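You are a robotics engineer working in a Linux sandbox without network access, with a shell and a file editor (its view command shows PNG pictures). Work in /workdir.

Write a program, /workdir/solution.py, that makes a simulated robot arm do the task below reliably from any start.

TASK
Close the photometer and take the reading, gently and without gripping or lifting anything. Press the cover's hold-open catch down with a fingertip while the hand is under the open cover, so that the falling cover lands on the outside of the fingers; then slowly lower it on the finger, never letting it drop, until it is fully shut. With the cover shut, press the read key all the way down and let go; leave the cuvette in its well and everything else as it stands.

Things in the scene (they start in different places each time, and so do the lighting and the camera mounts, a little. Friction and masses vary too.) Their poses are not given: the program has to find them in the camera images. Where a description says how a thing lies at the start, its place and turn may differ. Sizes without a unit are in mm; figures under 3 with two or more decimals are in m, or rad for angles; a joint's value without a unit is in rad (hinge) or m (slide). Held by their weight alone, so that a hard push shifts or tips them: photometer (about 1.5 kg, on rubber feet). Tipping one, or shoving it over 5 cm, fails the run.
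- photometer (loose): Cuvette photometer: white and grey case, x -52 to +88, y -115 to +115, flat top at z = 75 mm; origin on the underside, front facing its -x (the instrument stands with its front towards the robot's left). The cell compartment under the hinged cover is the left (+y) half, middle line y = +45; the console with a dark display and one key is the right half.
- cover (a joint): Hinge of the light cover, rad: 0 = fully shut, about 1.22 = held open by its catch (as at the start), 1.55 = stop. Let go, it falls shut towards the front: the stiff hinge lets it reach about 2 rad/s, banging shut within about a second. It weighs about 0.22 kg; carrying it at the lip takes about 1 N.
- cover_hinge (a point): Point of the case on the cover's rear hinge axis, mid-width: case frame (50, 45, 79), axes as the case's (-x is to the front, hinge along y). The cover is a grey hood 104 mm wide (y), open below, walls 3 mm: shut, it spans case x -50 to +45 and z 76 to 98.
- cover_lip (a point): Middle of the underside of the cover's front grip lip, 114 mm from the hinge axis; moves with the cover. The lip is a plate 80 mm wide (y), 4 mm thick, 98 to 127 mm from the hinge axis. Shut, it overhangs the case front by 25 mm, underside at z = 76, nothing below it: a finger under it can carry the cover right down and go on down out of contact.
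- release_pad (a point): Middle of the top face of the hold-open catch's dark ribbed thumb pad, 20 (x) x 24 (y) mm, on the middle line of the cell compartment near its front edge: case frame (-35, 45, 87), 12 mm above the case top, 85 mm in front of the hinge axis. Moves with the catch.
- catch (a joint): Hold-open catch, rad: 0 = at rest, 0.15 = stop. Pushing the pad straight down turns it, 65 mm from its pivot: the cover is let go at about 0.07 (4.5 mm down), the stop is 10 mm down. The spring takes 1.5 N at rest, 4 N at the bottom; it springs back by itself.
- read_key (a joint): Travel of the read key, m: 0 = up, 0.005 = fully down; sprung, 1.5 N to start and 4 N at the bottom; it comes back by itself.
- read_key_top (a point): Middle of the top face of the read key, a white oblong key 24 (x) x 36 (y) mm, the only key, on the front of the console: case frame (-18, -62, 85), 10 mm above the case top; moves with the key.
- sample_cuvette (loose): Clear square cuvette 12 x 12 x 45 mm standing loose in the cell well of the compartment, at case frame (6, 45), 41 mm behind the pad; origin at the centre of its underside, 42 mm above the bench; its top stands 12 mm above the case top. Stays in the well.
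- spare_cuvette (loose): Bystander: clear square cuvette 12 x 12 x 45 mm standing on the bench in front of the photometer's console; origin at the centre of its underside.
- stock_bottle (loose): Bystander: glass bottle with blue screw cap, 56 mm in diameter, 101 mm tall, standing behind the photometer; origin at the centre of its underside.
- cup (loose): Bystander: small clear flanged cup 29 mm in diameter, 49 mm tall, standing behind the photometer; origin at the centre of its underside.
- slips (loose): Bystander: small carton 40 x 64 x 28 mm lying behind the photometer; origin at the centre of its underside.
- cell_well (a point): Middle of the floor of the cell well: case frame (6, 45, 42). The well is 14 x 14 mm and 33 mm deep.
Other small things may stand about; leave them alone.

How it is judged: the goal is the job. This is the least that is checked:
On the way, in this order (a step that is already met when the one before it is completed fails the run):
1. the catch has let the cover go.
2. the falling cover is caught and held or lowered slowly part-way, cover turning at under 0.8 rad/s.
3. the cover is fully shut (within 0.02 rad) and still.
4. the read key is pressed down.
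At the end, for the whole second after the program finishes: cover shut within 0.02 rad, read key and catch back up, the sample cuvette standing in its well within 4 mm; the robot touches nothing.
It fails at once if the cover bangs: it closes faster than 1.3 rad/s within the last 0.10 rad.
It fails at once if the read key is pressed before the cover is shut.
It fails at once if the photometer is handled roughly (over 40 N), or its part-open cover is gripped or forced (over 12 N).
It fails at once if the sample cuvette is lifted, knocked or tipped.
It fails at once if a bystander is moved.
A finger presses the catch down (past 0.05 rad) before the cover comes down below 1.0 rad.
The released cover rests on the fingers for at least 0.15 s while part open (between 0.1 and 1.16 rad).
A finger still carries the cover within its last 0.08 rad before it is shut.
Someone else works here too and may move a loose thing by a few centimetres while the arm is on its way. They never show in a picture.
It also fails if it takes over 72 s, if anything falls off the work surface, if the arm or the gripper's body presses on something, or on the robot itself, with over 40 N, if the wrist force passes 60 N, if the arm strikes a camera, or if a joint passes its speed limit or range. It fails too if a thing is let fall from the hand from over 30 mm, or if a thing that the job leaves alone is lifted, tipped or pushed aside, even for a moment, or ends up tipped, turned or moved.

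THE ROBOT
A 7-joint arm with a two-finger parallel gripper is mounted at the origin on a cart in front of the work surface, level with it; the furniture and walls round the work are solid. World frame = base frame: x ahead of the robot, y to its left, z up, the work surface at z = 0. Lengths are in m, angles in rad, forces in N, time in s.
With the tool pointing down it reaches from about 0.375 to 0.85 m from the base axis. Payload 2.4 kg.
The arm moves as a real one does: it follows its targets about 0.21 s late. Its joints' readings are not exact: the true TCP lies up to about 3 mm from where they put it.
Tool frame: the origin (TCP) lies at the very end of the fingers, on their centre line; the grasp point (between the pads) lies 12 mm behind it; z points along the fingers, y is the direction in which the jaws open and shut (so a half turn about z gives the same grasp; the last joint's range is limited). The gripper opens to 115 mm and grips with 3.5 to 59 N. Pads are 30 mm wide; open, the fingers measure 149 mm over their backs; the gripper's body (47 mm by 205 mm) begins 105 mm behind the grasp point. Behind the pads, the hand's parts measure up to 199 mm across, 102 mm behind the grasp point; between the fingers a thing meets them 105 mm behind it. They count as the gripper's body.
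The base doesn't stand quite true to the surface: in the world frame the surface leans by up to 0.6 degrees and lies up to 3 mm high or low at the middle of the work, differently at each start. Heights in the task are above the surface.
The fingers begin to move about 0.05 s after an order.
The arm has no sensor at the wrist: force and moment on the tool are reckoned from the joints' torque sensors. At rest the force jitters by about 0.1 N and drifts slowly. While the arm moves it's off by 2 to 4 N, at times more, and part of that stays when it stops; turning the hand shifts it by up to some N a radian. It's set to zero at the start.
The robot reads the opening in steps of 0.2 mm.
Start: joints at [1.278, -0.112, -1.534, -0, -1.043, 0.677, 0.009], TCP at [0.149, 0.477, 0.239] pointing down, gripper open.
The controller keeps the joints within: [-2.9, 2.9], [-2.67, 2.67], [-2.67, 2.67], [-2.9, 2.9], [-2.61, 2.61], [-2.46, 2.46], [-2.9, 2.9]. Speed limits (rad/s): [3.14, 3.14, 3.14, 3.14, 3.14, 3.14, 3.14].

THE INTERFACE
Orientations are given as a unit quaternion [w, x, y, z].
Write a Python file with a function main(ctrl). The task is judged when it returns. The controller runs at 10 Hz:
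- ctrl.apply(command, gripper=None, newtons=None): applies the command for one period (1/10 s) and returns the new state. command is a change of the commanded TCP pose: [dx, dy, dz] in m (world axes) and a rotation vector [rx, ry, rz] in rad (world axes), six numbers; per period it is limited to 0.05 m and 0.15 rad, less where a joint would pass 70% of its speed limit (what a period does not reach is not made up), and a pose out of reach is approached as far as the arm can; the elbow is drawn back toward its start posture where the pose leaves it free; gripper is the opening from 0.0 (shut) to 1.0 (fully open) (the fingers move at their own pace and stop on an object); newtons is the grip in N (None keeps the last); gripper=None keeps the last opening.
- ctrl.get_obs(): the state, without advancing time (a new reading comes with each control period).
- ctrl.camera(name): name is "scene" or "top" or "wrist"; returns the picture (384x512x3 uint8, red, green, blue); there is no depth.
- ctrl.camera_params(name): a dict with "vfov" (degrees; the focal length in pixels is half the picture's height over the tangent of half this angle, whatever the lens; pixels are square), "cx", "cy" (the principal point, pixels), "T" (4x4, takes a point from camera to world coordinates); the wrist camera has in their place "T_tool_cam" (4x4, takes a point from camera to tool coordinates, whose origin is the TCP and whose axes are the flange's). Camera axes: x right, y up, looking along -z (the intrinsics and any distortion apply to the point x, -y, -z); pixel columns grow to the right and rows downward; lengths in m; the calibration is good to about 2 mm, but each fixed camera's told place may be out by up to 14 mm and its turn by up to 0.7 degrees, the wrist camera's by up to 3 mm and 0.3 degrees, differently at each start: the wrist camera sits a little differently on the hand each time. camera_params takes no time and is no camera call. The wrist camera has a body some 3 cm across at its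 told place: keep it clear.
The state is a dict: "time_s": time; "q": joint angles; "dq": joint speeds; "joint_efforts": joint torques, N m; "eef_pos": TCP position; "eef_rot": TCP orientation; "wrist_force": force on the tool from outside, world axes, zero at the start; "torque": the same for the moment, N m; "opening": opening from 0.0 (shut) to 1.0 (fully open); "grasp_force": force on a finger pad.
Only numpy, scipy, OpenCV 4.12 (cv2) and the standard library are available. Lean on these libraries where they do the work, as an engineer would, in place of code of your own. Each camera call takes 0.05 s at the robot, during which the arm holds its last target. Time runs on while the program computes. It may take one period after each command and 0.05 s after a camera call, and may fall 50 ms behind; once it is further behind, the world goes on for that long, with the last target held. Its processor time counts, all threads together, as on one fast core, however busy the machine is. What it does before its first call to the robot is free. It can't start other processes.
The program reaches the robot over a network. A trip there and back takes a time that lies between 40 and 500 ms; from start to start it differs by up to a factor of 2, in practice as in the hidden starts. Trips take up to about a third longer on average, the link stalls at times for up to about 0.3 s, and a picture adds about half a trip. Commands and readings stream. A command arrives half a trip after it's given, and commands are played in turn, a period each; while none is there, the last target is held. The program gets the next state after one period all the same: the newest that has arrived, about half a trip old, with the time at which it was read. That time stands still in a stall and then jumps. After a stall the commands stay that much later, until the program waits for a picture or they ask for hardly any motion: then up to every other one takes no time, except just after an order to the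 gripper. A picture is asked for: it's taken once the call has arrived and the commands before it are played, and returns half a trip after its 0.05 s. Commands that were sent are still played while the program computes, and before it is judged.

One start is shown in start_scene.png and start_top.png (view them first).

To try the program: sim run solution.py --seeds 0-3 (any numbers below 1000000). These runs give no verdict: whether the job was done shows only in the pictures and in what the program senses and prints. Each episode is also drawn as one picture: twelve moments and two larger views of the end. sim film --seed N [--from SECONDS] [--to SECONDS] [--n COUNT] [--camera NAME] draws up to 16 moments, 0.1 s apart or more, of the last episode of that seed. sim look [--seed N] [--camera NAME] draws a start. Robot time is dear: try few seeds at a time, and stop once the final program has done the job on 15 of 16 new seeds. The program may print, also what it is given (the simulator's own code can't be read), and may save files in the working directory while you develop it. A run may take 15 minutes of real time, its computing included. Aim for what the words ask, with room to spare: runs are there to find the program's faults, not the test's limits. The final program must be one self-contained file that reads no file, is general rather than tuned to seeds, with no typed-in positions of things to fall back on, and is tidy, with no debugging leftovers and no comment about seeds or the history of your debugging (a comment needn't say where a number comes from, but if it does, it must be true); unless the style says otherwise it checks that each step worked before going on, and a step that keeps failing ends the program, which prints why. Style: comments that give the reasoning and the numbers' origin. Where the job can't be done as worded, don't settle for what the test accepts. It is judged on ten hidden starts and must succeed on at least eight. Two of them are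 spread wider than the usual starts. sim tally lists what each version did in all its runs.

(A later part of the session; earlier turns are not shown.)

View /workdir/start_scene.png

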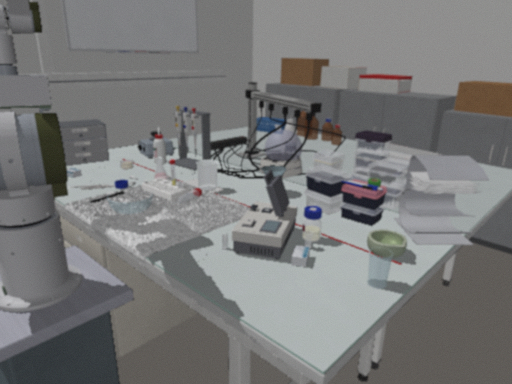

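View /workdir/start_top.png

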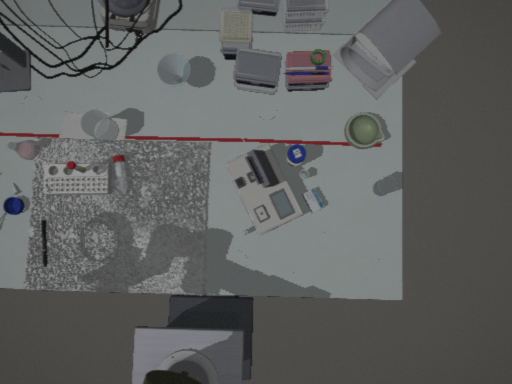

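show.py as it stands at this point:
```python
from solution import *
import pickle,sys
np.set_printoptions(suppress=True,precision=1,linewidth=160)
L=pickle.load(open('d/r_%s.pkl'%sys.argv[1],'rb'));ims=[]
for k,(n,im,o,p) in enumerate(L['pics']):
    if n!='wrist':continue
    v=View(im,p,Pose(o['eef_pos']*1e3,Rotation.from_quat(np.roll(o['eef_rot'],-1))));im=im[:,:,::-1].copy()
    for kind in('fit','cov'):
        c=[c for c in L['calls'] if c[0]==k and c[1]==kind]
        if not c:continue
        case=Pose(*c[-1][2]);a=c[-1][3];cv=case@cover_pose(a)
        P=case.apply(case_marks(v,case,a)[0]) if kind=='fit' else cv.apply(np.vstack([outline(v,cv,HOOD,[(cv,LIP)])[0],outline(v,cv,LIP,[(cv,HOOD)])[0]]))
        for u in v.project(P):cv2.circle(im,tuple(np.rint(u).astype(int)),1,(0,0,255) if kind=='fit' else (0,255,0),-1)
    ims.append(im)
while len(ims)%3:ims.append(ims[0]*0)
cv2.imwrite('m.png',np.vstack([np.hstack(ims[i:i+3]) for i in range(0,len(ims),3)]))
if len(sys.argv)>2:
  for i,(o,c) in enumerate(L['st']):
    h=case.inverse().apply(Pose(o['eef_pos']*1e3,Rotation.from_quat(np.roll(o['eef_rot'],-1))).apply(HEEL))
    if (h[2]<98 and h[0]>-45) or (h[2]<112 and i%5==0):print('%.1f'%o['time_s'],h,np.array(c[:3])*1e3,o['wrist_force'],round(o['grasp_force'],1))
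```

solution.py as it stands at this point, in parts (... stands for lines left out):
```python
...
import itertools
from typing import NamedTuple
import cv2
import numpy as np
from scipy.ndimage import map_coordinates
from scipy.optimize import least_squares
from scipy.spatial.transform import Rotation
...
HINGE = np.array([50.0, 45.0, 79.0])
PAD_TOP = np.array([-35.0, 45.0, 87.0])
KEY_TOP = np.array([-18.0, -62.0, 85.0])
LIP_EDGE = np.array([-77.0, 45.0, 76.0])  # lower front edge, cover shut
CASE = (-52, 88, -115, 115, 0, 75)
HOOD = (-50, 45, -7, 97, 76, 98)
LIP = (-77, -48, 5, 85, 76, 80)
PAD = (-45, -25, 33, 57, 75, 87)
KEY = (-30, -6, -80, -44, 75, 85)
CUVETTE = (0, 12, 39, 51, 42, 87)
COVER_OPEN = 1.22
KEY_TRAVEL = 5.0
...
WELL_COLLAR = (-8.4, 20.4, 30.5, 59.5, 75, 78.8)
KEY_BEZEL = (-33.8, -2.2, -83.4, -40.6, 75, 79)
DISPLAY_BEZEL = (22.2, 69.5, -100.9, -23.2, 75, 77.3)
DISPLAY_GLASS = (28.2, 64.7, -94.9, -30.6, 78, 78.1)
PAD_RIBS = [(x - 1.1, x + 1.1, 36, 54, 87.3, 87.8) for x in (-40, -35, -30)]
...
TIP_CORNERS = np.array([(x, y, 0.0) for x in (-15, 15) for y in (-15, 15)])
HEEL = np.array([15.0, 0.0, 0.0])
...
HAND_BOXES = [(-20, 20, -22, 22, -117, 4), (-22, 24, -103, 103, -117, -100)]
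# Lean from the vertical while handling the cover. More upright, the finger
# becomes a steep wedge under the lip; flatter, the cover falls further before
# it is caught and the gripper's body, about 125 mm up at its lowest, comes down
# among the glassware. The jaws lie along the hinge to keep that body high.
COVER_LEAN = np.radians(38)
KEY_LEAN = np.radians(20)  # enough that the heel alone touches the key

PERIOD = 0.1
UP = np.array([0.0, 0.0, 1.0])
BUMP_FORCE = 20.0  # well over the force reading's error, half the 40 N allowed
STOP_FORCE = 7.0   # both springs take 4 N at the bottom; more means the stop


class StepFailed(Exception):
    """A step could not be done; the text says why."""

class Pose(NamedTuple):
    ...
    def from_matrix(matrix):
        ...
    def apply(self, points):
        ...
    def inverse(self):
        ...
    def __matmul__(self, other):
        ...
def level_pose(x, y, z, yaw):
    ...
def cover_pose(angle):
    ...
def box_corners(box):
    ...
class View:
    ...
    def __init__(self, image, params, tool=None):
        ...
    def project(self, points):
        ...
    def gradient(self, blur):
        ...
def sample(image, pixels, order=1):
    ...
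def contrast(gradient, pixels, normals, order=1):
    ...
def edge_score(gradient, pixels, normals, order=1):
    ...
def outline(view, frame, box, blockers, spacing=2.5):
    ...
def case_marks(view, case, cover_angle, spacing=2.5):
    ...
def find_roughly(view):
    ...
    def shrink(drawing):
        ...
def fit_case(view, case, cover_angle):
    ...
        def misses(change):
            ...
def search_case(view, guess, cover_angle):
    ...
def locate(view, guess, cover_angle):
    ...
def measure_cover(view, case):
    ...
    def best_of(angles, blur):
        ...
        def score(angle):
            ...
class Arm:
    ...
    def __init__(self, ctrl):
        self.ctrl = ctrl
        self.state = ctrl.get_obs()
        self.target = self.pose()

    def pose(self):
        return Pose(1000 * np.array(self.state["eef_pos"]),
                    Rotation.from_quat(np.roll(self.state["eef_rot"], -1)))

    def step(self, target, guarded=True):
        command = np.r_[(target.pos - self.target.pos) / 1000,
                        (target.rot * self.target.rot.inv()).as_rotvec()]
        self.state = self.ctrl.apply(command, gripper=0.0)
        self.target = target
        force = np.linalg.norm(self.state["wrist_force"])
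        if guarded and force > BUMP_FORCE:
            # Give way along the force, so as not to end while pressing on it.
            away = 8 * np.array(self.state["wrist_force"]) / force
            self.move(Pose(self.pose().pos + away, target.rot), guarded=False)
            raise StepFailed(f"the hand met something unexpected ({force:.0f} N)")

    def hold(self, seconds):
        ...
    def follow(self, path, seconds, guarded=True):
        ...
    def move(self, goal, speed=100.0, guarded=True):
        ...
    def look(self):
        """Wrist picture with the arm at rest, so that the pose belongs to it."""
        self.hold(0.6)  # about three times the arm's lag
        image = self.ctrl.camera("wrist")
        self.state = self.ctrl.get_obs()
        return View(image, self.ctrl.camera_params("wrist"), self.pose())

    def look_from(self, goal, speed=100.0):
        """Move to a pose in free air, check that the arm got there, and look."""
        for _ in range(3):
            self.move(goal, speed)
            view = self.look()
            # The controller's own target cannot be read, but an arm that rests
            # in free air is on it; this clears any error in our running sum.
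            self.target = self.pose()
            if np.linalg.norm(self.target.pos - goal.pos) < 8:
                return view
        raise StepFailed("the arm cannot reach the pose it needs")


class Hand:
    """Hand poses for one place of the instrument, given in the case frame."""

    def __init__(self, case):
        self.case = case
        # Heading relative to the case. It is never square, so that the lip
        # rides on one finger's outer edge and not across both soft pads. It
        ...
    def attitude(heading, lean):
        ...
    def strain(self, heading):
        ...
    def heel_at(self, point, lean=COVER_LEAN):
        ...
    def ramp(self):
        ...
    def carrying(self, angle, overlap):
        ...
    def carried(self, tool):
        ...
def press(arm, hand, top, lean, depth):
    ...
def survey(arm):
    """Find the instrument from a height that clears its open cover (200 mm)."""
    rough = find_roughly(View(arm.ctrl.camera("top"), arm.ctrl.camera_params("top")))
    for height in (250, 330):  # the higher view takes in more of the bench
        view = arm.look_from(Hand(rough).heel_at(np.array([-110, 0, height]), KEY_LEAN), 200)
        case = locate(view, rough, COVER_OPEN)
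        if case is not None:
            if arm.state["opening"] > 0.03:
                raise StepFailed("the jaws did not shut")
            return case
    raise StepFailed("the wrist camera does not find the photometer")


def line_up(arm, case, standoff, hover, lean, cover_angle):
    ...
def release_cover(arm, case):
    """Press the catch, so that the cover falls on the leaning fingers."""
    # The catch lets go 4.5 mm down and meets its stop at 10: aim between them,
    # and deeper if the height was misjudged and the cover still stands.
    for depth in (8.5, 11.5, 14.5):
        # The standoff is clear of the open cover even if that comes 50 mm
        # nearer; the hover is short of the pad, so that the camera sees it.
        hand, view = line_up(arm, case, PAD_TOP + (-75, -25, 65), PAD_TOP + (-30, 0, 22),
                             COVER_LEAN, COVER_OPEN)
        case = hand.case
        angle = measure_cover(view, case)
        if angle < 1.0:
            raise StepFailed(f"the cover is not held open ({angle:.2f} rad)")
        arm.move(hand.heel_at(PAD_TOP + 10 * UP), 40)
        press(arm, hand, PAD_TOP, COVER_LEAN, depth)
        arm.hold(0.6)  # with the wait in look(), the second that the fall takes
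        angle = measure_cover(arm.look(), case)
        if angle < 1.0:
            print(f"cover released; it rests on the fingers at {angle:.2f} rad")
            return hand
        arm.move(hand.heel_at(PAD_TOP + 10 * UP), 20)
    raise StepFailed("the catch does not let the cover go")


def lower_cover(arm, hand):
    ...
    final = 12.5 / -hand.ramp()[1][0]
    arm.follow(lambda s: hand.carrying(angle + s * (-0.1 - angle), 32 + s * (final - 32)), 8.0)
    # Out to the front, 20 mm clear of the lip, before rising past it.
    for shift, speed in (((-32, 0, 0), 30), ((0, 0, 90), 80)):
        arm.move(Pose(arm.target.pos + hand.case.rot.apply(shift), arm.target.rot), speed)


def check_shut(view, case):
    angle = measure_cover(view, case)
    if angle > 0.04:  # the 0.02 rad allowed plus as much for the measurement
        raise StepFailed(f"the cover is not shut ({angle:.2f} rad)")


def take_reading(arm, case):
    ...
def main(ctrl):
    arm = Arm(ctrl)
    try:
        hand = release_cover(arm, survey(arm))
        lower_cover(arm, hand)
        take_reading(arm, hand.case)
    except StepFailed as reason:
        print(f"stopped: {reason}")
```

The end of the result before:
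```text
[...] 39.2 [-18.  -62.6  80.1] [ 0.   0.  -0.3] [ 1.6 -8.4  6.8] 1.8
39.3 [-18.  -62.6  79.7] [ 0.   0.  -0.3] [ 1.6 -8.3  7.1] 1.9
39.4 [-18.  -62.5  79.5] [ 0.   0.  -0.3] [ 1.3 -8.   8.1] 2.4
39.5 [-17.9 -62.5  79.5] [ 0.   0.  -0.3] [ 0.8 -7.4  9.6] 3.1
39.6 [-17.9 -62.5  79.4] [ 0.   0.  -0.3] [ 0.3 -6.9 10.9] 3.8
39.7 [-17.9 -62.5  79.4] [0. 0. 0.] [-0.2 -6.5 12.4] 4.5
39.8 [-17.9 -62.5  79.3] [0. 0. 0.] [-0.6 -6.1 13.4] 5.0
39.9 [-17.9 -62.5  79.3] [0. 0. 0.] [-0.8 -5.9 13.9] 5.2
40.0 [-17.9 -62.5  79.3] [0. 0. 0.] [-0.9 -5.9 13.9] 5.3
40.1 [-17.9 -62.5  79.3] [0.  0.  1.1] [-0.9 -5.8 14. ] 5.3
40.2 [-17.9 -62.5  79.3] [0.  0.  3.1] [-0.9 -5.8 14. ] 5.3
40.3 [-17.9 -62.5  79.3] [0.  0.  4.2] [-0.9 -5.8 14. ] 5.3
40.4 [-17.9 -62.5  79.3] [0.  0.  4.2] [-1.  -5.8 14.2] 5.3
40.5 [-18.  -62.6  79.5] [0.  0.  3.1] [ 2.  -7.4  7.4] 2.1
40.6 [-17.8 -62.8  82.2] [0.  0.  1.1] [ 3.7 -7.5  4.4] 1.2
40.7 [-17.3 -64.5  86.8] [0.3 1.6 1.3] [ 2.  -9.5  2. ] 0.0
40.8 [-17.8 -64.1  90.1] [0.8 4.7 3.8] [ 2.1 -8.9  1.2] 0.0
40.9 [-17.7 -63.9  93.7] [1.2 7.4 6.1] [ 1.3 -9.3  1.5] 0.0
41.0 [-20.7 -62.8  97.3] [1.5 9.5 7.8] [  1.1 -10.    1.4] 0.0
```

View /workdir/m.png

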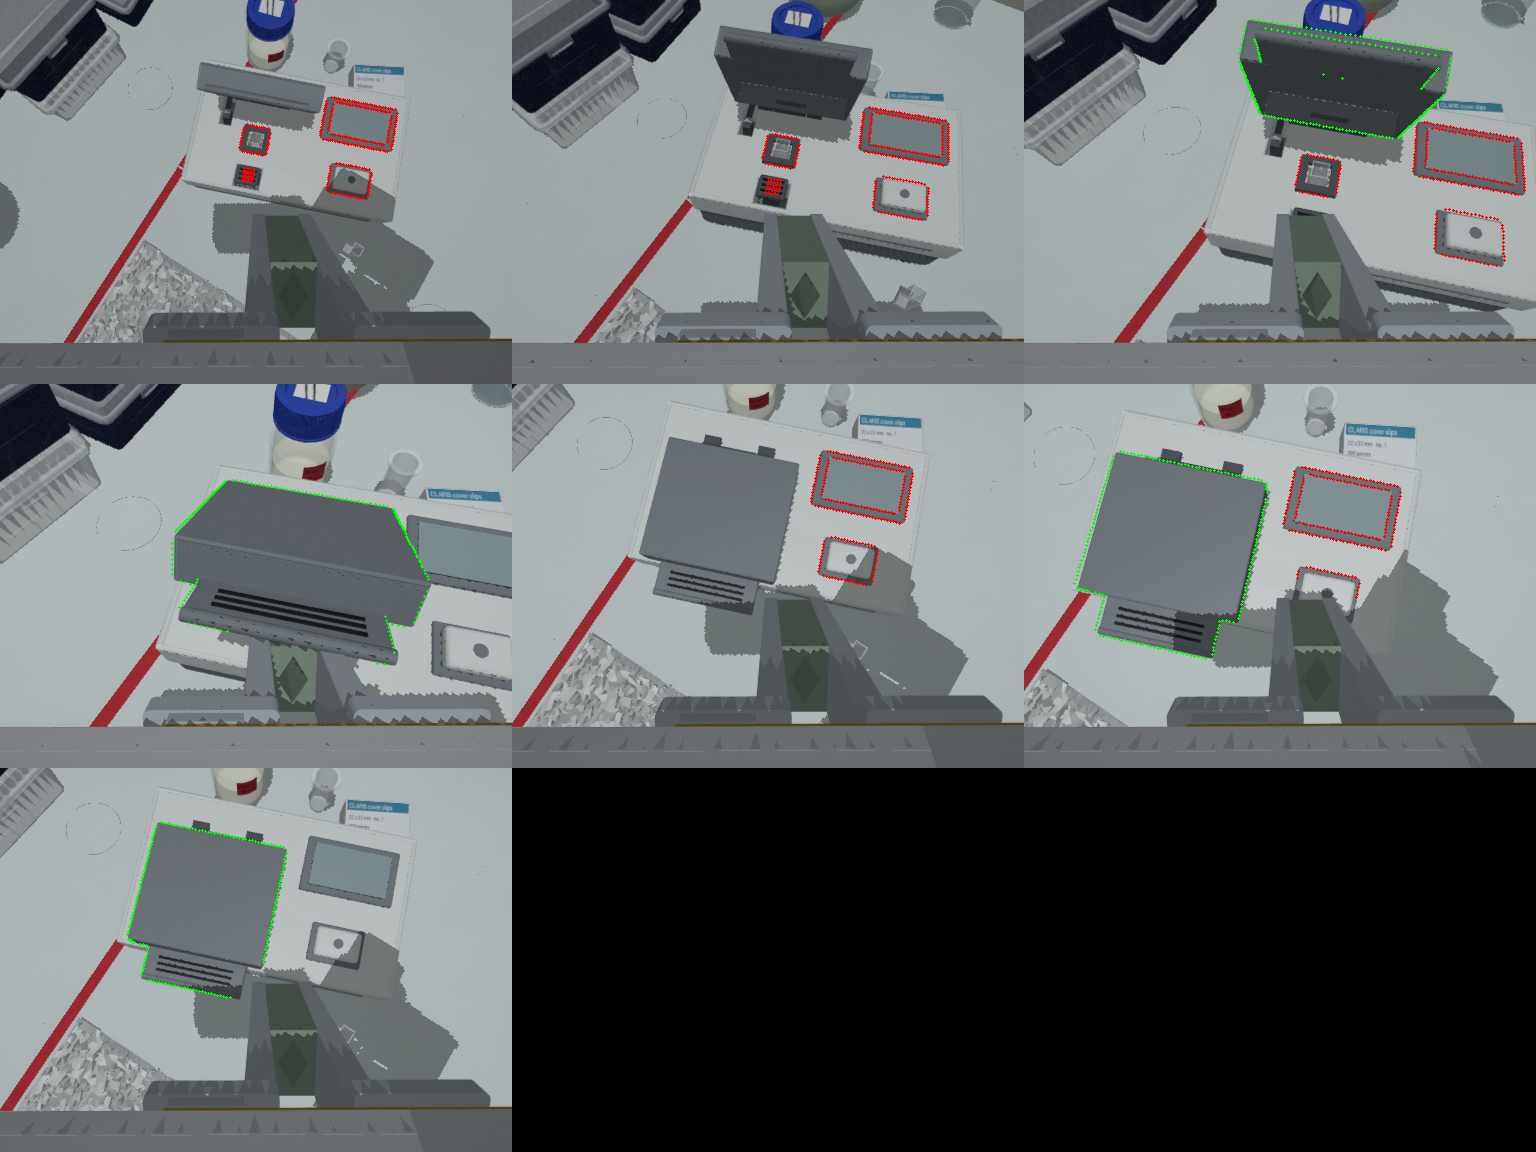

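```bash
cd /workdir; python3 - <<'E'
s=open('solution.py').read()
def rep(a,b):
    global s
    assert s.count(a)==1,a
    s=s.replace(a,b)
def between(a,b,new):
    global s
    i=s.index(a);j=s.index(b,i);s=s[:i]+new+s[j:]
rep("BUMP_FORCE = 20.0  # well over the force reading's error, half the 40 N allowed","BUMP_FORCE = 25.0  # the reading errs by 10 N after a big turn; 40 N is allowed")
rep("""        self.target = self.pose()

    def pose""","""        self.target = self.pose()
        self.force_zero = np.zeros(3)

    def force(self):
        return self.state["wrist_force"] - self.force_zero

    def pose""")
rep('''np.linalg.norm(self.state["wrist_force"])''','np.linalg.norm(self.force())')
rep('''8 * np.array(self.state["wrist_force"]) / force''','8 * self.force() / force')
between("    def look_from","class Hand",'''    def resync(self):
        """The controller's own target cannot be read, and the arm starts some
        mm below it. Given time to creep through its joints' friction, an arm in
        free air comes to rest on it, which resets our running sum of commands."""
        self.hold(1.2)
        self.target = self.pose()

    def look_from(self, goal, speed=100.0):
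        """Move to a pose in free air, check that the arm got there, and look."""
        for _ in range(3):
            self.move(goal, speed)
            view = self.look()
            if np.linalg.norm(self.pose().pos - goal.pos) < 8:
                self.force_zero = np.array(self.state["wrist_force"])
                return view
            self.resync()
        raise StepFailed("the arm cannot reach the pose it needs")


''')
between("def press","# -----",'''def heel_depth(arm, hand, top):
    """How far the heel is below a button's top, by the joints' readings."""
    return hand.case.apply(top)[2] - arm.pose().apply(HEEL)[2]


def press(arm, hand, top, rise, lean, depth):
    """Creep down the line top + height * rise until the button's stop is felt
    or the heel is `depth` below its top. Returns whether the stop was felt."""
    arm.move(hand.heel_at(top + 10 * rise, lean), 40)
    # At 3 mm/s the lag of arm and link, some 0.3 s, lets the target run on by
    # 1 mm, which was measured to add about 4 N. The force reading's error
    # depends on the way the joints turn, so its zero is taken during this same
    # descent, before the heel can touch.
    readings = []
    for height in np.arange(10, -depth - 4, -3 * PERIOD):
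        before = arm.state["time_s"]
        arm.step(hand.heel_at(top + height * rise, lean))
        while arm.state["time_s"] == before:  # link stalled: don't press blind
            arm.hold(PERIOD)
        if height > 3:
            readings.append(arm.force()[2])
        elif arm.force()[2] - np.median(readings[-8:]) > STOP_FORCE:
            return True
        elif heel_depth(arm, hand, top) > depth:
            break
    return False


''')
rep("""                raise StepFailed("the jaws did not shut")
""","""                raise StepFailed("the jaws did not shut")
            arm.resync()
""")
rep("for depth in (8.5, 11.5, 14.5):","for depth in (7.5, 12):")
rep("""        # nearer; the hover is short of the pad, so that the camera sees it.""","""        # nearer; the hover is short of the pad, leaving the well in view.""")
rep("""        arm.move(hand.heel_at(PAD_TOP + 10 * UP), 40)
        press(arm, hand, PAD_TOP, COVER_LEAN, depth)""","""        press(arm, hand, PAD_TOP, PAD_RISE, COVER_LEAN, depth)""")
rep("PAD_TOP + 10 * UP), 20)","PAD_TOP + 10 * PAD_RISE), 20)")
rep("UP = np.array([0.0, 0.0, 1.0])\n","")
rep("\nPERIOD = 0.1","""
# The buttons' lines of travel per mm of height. The pad swings forward as it
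# sinks, about half as far, judging by its drag on a fingertip that went straight
# down. Following it keeps the sideways push on the loose instrument small.
PAD_RISE = np.array([0.5, 0.0, 1.0])
KEY_RISE = np.array([0.0, 0.0, 1.0])

PERIOD = 0.1""")
between("def check_shut","def main",'''def check_shut(arm, case):
    """Measure the cover from the front: from above, a gap hardly shows."""
    angle = None
    for viewpoint in ((-150, 20, 115), (-140, -20, 135)):
        view = arm.look_from(Hand(case).heel_at(np.array(viewpoint)))
        seen = locate(view, case, 0.0)
        if seen is not None:
            case, angle = seen, measure_cover(view, seen)
            if angle < 0.05:  # the 0.02 rad allowed plus the measurement's error
                print(f"cover shut (measured {angle:.2f} rad)")
                return case
    raise StepFailed("lost sight of the photometer" if angle is None
                     else f"the cover is not shut ({angle:.2f} rad)")


def take_reading(arm, case):
    """Press the key to its stop, let go, and leave the hand clear of everything."""
    standoff = KEY_TOP + (-70, 40, 75)
    for _ in range(2):
        hand, _ = line_up(arm, case, standoff, KEY_TOP + (-45, 10, 35), KEY_LEAN, 0.0)
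        case = hand.case
        # The stop is found by feel; the depth only bounds a press that misses.
        bottomed = press(arm, hand, KEY_TOP, KEY_RISE, KEY_LEAN, KEY_TRAVEL + 7)
        arm.hold(0.4)
        depth = heel_depth(arm, hand, KEY_TOP)
        arm.move(hand.heel_at(KEY_TOP + 15 * KEY_RISE, KEY_LEAN), 30)
        seen = locate(arm.look_from(hand.heel_at(standoff, KEY_LEAN)), case, 0.0)
        # The stop was the key's only if the key (12 mm from middle to edge)
        # was not moved from under the heel after the last look.
        missed = seen is not None and np.linalg.norm(seen.apply(KEY_TOP) - case.apply(KEY_TOP)) > 9
        if bottomed and not missed:
            print(f"read key pressed to its stop, {depth:.1f} mm down, and let go")
            return
    raise StepFailed("could not press the read key to its stop")


''')
rep("take_reading(arm, hand.case)","take_reading(arm, check_shut(arm, hand.case))")
open('solution.py','w').write(s)
w=open('wrap.py').read()
w=w.replace("class _C:","""def _lc(r,a):
    h=a[1];out=[]
    for o,_ in _L['st'][-128:]:
        p=Pose(o['eef_pos']*1e3,Rotation.from_quat(np.roll(o['eef_rot'],-1)));out.append((o['time_s'],o['grasp_force'],p))
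    on=[i for i,x in enumerate(out) if x[1]>.05];i=on[-1];A=lambda j:h.carried(out[j][2])
    return 'load left at %s rate %.2f gaps %d maxgrasp %.1f'%(np.round(A(i),3),(A(i-4)[0]-A(i)[0])/(out[i][0]-out[i-4][0]),i+1-len(on),max(x[1] for x in out[25:]))
_w('lower_cover',_lc)
class _C:""")
open('wrap.py','w').write(w)
E
cat solution.py wrap.py > dev.py; for s in 1 13 44 7; do sim run dev.py --seeds $s; done
```

```text
seed 1: ran (49.8 s, 3.58 s of it while the program computed)
  peaks (forces smoothed over 0.04 s; joint_speed as a share of its limit): {'wrist_N': 13.71, 'joint_speed': 0.35}
  printed:
      0.1 find_roughly 645.0 56.0 0.0 yaw -50.0
      4.6 fit_case 641.6 58.1 -4.1 yaw -53.1 sup 0.24 hd 12
      5.0 fit_case 655.5 39.8 -0.1 yaw -51.3 sup 0.79 hd 12
      8.1 fit_case 655.6 40.0 -1.5 yaw -51.1 sup 0.74 hd 12
      8.5 fit_case 655.6 40.0 -1.5 yaw -51.1 sup 0.74 hd 12
      10.0 fit_case 655.3 39.8 -1.0 yaw -51.1 sup 0.73 hd 12
      10.3 fit_case 655.3 39.8 -1.0 yaw -51.1 sup 0.73 hd 12
      10.3 measure_cover 1.245 (carry [ 0.61 28.21])
      10.5 press False heel [-3.9  0.  -7.5]
      19.0 measure_cover 0.585 (carry [ 0.63 68.22])
    cover released; it rests on the fingers at 0.59 rad
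      19.1 lower_cover load left at [ 0.063 23.131] rate 0.12 gaps 0 maxgrasp 0.7
      32.6 fit_case 655.7 40.1 -1.6 yaw -50.9 sup 0.71 hd 12
      32.8 fit_case 655.7 40.1 -1.6 yaw -50.9 sup 0.71 hd 12
      32.8 measure_cover 0.085 (carry [-2.000e-02 -7.701e+01])
      34.2 fit_case 655.4 40.6 -1.1 yaw -51.0 sup 0.68 hd 12
      34.5 fit_case 655.4 40.6 -1.1 yaw -51.0 sup 0.68 hd 12
      34.5 measure_cover -0.030 (carry [  0.21 -63.22])
    cover shut (measured -0.03 rad)
      36.0 fit_case 655.2 40.4 1.0 yaw -51.1 sup 0.72 hd 12
      36.3 fit_case 655.2 40.4 1.0 yaw -51.1 sup 0.72 hd 12
      37.7 fit_case 654.7 40.3 0.8 yaw -51.0 sup 0.70 hd 12
      37.9 fit_case 654.7 40.3 0.8 yaw -51.0 sup 0.70 hd 12
      37.9 press True heel [ 0.  -0.  -5.1]
      48.1 fit_case 655.0 40.5 1.1 yaw -51.1 sup 0.75 hd 12
      48.4 fit_case 655.0 40.5 1.1 yaw -51.1 sup 0.75 hd 12
    read key pressed to its stop, 5.2 mm down, and let go
    log 0.43681 joint margin 0.73 q3max -1.51
seed 1 drawn, picture: /workdir/pics/film_6_1.png
1 run
seed 13: ran (68.3 s, 4.16 s of it while the program computed)
  peaks (forces smoothed over 0.04 s; joint_speed as a share of its limit): {'wrist_N': 9.71, 'joint_speed': 0.2}
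  printed:
      0.1 find_roughly 663.0 56.0 0.0 yaw -90.0
      8.0 fit_case 663.0 56.0 0.0 yaw -90.0 sup 0.00 hd 12
      8.4 fit_case 646.6 42.7 4.5 yaw -89.7 sup 0.75 hd 12
      11.4 fit_case 646.4 44.0 3.4 yaw -89.4 sup 0.67 hd 12
      11.8 fit_case 646.4 44.0 3.3 yaw -89.4 sup 0.68 hd 12
      13.2 fit_case 646.4 44.1 3.8 yaw -89.5 sup 0.67 hd 12
      13.5 fit_case 646.4 44.1 3.8 yaw -89.5 sup 0.67 hd 12
      13.5 measure_cover 1.205 (carry [ 0.61 28.07])
      13.5 press False heel [-3.7 -0.5 -7.8]
      22.4 measure_cover 1.220 (carry [ 0.63 68.46])
      25.5 fit_case 646.1 43.8 3.4 yaw -89.5 sup 0.67 hd 12
      26.0 fit_case 646.1 43.8 3.4 yaw -89.5 sup 0.67 hd 12
      27.4 fit_case 646.3 44.1 3.9 yaw -89.6 sup 0.70 hd 12
      27.8 fit_case 646.3 44.1 3.9 yaw -89.6 sup 0.70 hd 12
      27.8 measure_cover 1.210 (carry [ 0.61 28.29])
      27.9 press False heel [ -5.9  -0.4 -12. ]
      37.9 measure_cover 0.545 (carry [ 0.59 69.05])
    cover released; it rests on the fingers at 0.55 rad
      38.0 lower_cover load left at [9.0000e-03 2.1674e+01] rate 0.10 gaps 0 maxgrasp 0.8
      51.4 fit_case 646.9 44.4 4.7 yaw -90.0 sup 0.67 hd 12
      51.7 fit_case 646.9 44.4 4.7 yaw -90.0 sup 0.67 hd 12
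      51.7 measure_cover -0.040 (carry [-3.0e-02 -7.6e+01])
    cover shut (measured -0.04 rad)
      53.4 fit_case 647.1 43.3 5.5 yaw -89.9 sup 0.71 hd 12
      53.8 fit_case 647.1 43.3 5.5 yaw -89.9 sup 0.71 hd 12
      55.1 fit_case 646.7 43.7 5.3 yaw -89.8 sup 0.66 hd 12
      55.4 fit_case 646.7 43.7 5.3 yaw -89.8 sup 0.66 hd 12
      55.4 press True heel [ 0.3 -0.4 -8.3]
      66.6 fit_case 647.2 43.7 5.7 yaw -89.8 sup 0.69 hd 12
      66.9 fit_case 647.2 43.7 5.7 yaw -89.8 sup 0.69 hd 12
    read key pressed to its stop, 8.4 mm down, and let go
    log 0.43776 joint margin 0.86 q3max -0.95
seed 13 drawn, picture: /workdir/pics/film_7_13.png
1 run
seed 44: ran (63.92 s, 1.18 s of it while the program computed)
  peaks (forces smoothed over 0.04 s; joint_speed as a share of its limit): {'wrist_N': 12.8, 'joint_speed': 0.34}
  printed:
      0.1 find_roughly 450.0 -241.0 0.0 yaw -42.0
      5.8 fit_case 440.0 -239.3 1.3 yaw -43.9 sup 1.00 hd -35
      8.8 fit_case 440.1 -238.4 -0.6 yaw -43.8 sup 0.93 hd -35
      10.2 fit_case 440.9 -238.6 -0.3 yaw -43.8 sup 0.90 hd -35
      10.2 measure_cover 1.195 (carry [ 0.64 29.74])
      10.3 press False heel [-3.9 -0.1 -7.6]
      19.0 measure_cover 1.205 (carry [ 0.69 71.71])
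      22.1 fit_case 440.4 -238.2 -0.4 yaw -43.8 sup 0.93 hd -35
      23.6 fit_case 441.0 -238.7 -0.4 yaw -43.8 sup 0.90 hd -35
      23.6 measure_cover 1.200 (carry [ 0.64 29.24])
      23.7 press False heel [ -6.2  -0.1 -12.3]
      33.9 measure_cover 0.650 (carry [ 0.65 72.66])
    cover released; it rests on the fingers at 0.65 rad
      34.0 lower_cover load left at [1.7000e-02 2.4509e+01] rate 0.11 gaps 0 maxgrasp 0.5
      47.6 fit_case 441.2 -237.5 -0.3 yaw -44.2 sup 0.97 hd -35
      47.6 measure_cover -0.035 (carry [ -0.11 -84.42])
    cover shut (measured -0.04 rad)
      49.5 fit_case 440.4 -239.4 2.3 yaw -44.0 sup 1.00 hd -35
      50.9 fit_case 440.2 -239.9 1.7 yaw -43.8 sup 1.00 hd -35
      50.9 press True heel [ 0.  -0.2 -8.6]
      62.5 fit_case 440.2 -239.2 2.4 yaw -43.9 sup 1.00 hd -35
    read key pressed to its stop, 8.8 mm down, and let go
    log 0.42623 joint margin 0.36 q3max -1.53
seed 44 drawn, picture: /workdir/pics/film_8_44.png
1 run
seed 7: ran (52.02 s, 0.99 s of it while the program computed)
  peaks (forces smoothed over 0.04 s; joint_speed as a share of its limit): {'wrist_N': 11.19, 'joint_speed': 0.2}
  printed:
      0.1 find_roughly 612.0 -127.0 0.0 yaw -110.0
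      8.8 fit_case 609.6 -126.1 2.2 yaw -111.6 sup 0.84 hd 12
      11.9 fit_case 609.3 -126.3 1.3 yaw -111.6 sup 0.86 hd 12
      13.4 fit_case 609.1 -126.5 1.6 yaw -111.6 sup 0.85 hd 12
      13.4 measure_cover 1.225 (carry [ 0.61 27.41])
      13.6 press False heel [-3.8 -0.4 -7.7]
      22.3 measure_cover 0.610 (carry [ 0.63 68.44])
    cover released; it rests on the fingers at 0.61 rad
      22.4 lower_cover load left at [ 0.033 22.616] rate 0.11 gaps 0 maxgrasp 0.7
      35.8 fit_case 609.2 -126.5 1.3 yaw -111.6 sup 0.85 hd 12
      35.8 measure_cover 0.085 (carry [-2.000e-02 -7.544e+01])
      37.2 fit_case 609.9 -125.9 1.5 yaw -111.6 sup 0.85 hd 12
      37.2 measure_cover -0.020 (carry [  0.22 -62.59])
    cover shut (measured -0.02 rad)
      38.7 fit_case 610.1 -126.0 3.1 yaw -111.5 sup 0.83 hd 12
      40.1 fit_case 609.8 -125.7 2.5 yaw -111.5 sup 0.84 hd 12
      40.1 press True heel [ 0.3 -0.3 -5.5]
      50.6 fit_case 610.1 -125.6 3.0 yaw -111.5 sup 0.86 hd 12
    read key pressed to its stop, 5.6 mm down, and let go
    log 0.41758 joint margin 0.78 q3max -0.98
seed 7 drawn, picture: /workdir/pics/film_9_7.png
1 run
```

```bash
cd /workdir; python3 show.py 0.43681; cp m.png z.png; python3 show.py 0.43776 1 | awk 'NR>35 && NR<215 && NR%3==0'; python3 -c "
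import pickle,cv2,numpy as np
r=[]
for k in '0.43533 0.43681 0.43776 0.42623 0.41758'.split():
  L=pickle.load(open('d/r_%s.pkl'%k,'rb'));im=L['pics'][2][1][:,:,::-1]
  r.append(cv2.resize(np.vstack([im[90:230,340:460],cv2.convertScaleAbs(im[200:350,240:360].copy(),alpha=1.6)]),None,fx=3,fy=3,interpolation=cv2.INTER_CUBIC))
cv2.imwrite('m.png',np.hstack(r))"
```

View /workdir/z.png

View /workdir/m.png

```text
17.9 [-34.5  43.7  86.8] [-0.   0.1 -0.3] [ 5.9  2.5 -0.8] 0.0
18.1 [-34.8  43.7  86.2] [-0.   0.1 -0.3] [ 5.8  2.6 -0.5] 0.0
18.5 [-35.4  43.6  85. ] [-0.   0.1 -0.3] [ 5.7  2.6 -0.6] 0.0
18.8 [-35.8  43.5  84.2] [-0.   0.1 -0.3] [ 5.8  2.4 -0.6] 0.0
19.1 [-36.1  43.5  83.3] [-0.   0.1 -0.3] [ 5.8  2.4 -0.6] 0.0
19.4 [-36.5  43.4  82.4] [-0.   0.1 -0.3] [ 5.8  2.4 -0.6] 0.0
19.7 [-36.7  43.3  81.9] [-0.   0.1 -0.3] [6.  2.3 0.7] 0.6
20.0 [-37.3  43.4  80.9] [-0.   0.1 -0.3] [5.5 2.1 1.6] 0.9
20.3 [-37.9  43.4  79.7] [-0.   0.1 -0.3] [5.2 1.9 1.8] 1.0
20.6 [-38.4  43.5  79. ] [-0.   0.1 -0.3] [5.3 1.9 2. ] 1.1
20.9 [-38.9  43.5  78. ] [-0.   0.1 -0.3] [4.9 1.8 2.1] 1.2
21.2 [-39.5  43.5  77. ] [0. 0. 0.] [4.8 1.7 2.1] 1.2
21.4 [-39.7  43.6  76.5] [0. 0. 0.] [4.7 1.9 2.3] 1.2
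21.5 [-39.7  43.6  76.5] [0. 0. 0.] [4.7 1.9 2.3] 1.2
22.1 [-39.7  43.6  76.5] [0. 0. 0.] [4.5 1.8 2.3] 1.3
22.6 [-39.8  43.7  76.4] [ 0.  -0.2  0.4] [4.4 1.7 2.3] 1.2
22.9 [-39.8  43.7  76.4] [ 0.  -1.1  2.2] [4.4 1.8 2.3] 1.2
23.1 [-39.8  43.7  76.9] [ 0.  -1.3  2.5] [4.8 1.4 0.4] 0.7
23.5 [-36.5  45.   87.6] [ 0.  -0.5  1.1] [ 5.3  3.9 -1.8] 0.0
23.7 [-33.   45.1  93.2] [-1.5  4.7  3.3] [ 5.3  3.1 -1.9] 0.0
24.1 [-31.   43.   96.2] [-3.5 10.9  7.5] [ 5.2  3.  -2.3] 0.0
28.0 [-65.3  43.2 106.8] [ 0.  -0.9 -0.3] [4.1 4.6 0.2] 0.0
29.0 [-33.5  43.9  96.2] [0. 0. 0.] [ 5.5  3.1 -0.5] 0.0
29.3 [-31.   43.9  95.2] [-0.   0.1 -0.3] [ 5.3  3.2 -0.8] 0.0
29.6 [-31.   43.9  95.1] [-0.   0.1 -0.3] [ 5.5  3.2 -1. ] 0.0
29.9 [-31.1  44.1  95. ] [-0.   0.1 -0.3] [ 5.4  3.1 -1. ] 0.0
30.2 [-30.8  43.6  92.8] [-0.   0.1 -0.3] [ 5.6  2.8 -0.9] 0.0
30.5 [-30.7  43.4  91.3] [-0.   0.1 -0.3] [ 5.6  2.7 -0.6] 0.0
30.8 [-31.2  43.2  90.2] [-0.   0.1 -0.3] [ 5.8  2.3 -0.6] 0.0
31.1 [-32.4  42.9  89.2] [-0.   0.1 -0.3] [ 5.8  2.1 -0.5] 0.0
31.4 [-33.   43.2  88.7] [-0.   0.1 -0.3] [ 5.8  1.8 -0.6] 0.0
31.7 [-33.4  43.3  88.1] [-0.   0.1 -0.3] [ 5.8  1.6 -0.5] 0.0
32.0 [-34.   43.5  87.3] [-0.   0.1 -0.3] [ 6.   1.5 -0.3] 0.0
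32.3 [-34.8  43.6  86.2] [-0.   0.1 -0.3] [6.3 1.5 0. ] 0.0
32.6 [-35.3  43.6  85.2] [-0.   0.1 -0.3] [6.3 1.5 0.1] 0.0
32.9 [-35.8  43.6  84.3] [-0.   0.1 -0.3] [6.3 1.5 0.3] 0.0
33.2 [-36.3  43.7  83.4] [-0.   0.1 -0.3] [6.5 1.8 0.3] 0.0
33.5 [-36.7  43.6  82.5] [-0.   0.1 -0.3] [6.4 1.7 0.2] 0.0
33.8 [-36.9  43.6  81.9] [-0.   0.1 -0.3] [6.2 1.5 1.5] 0.5
34.1 [-37.4  43.6  81. ] [-0.   0.1 -0.3] [6.1 1.5 1.9] 0.8
34.4 [-38.   43.6  79.9] [-0.   0.1 -0.3] [5.6 2.1 2.3] 1.0
34.7 [-38.5  43.6  79.1] [-0.   0.1 -0.3] [5.3 2.2 2.5] 1.1
35.0 [-39.   43.6  78.1] [-0.   0.1 -0.3] [5.4 2.6 2.5] 1.2
35.3 [-39.5  43.6  77.1] [-0.   0.1 -0.3] [5.3 2.9 2.6] 1.3
35.6 [-39.9  43.6  76.3] [-0.   0.1 -0.3] [5.1 3.1 2.7] 1.4
35.9 [-40.4  43.6  75.3] [-0.   0.1 -0.3] [5.1 3.3 3. ] 1.5
36.2 [-40.8  43.6  74.5] [-0.   0.1 -0.3] [5.4 3.2 2.8] 1.5
36.5 [-41.2  43.6  73.6] [-0.   0.1 -0.3] [5.7 3.4 2.7] 1.5
36.8 [-41.7  43.6  72.6] [0. 0. 0.] [5.6 3.4 2.5] 1.5
37.1 [-41.8  43.6  72.4] [0. 0. 0.] [5.3 3.5 2.3] 1.5
37.4 [-41.7  43.6  72.6] [0. 0. 0.] [5.2 3.4 2.7] 1.7
37.7 [-41.8  43.6  72.5] [0. 0. 0.] [5.  3.7 1.8] 2.1
38.2 [-41.8  43.6  72.4] [-0.   0.5  0.6] [4.8 3.8 1.3] 2.1
38.5 [-42.3  43.9  73.2] [-0.   1.3  1.6] [4.5 1.6 0. ] 1.5
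39.2 [-53.1  43.5  85.5] [-0.   1.8  2.3] [ 5.5  2.2 -3.8] 0.6
40.7 [-64.4  43.3 101.8] [-0.   0.3 -0.4] [ 5.7  2.5 -4.1] 0.7
42.2 [-71.   43.4  92.2] [-0.   0.7 -1.1] [ 6.1  3.5 -1.1] 0.5
43.7 [-81.1  43.1  74.1] [-0.   0.6 -1.5] [ 6.2  3.5 -1.9] 0.4
45.2 [-88.4  43.5  51.7] [-0.   0.2 -1.4] [ 5.2  2.3 -1.7] 0.5
46.7 [-90.2  43.6  33.9] [ 0.  -0.  -0.7] [6.9 2.  0.1] 0.0
```

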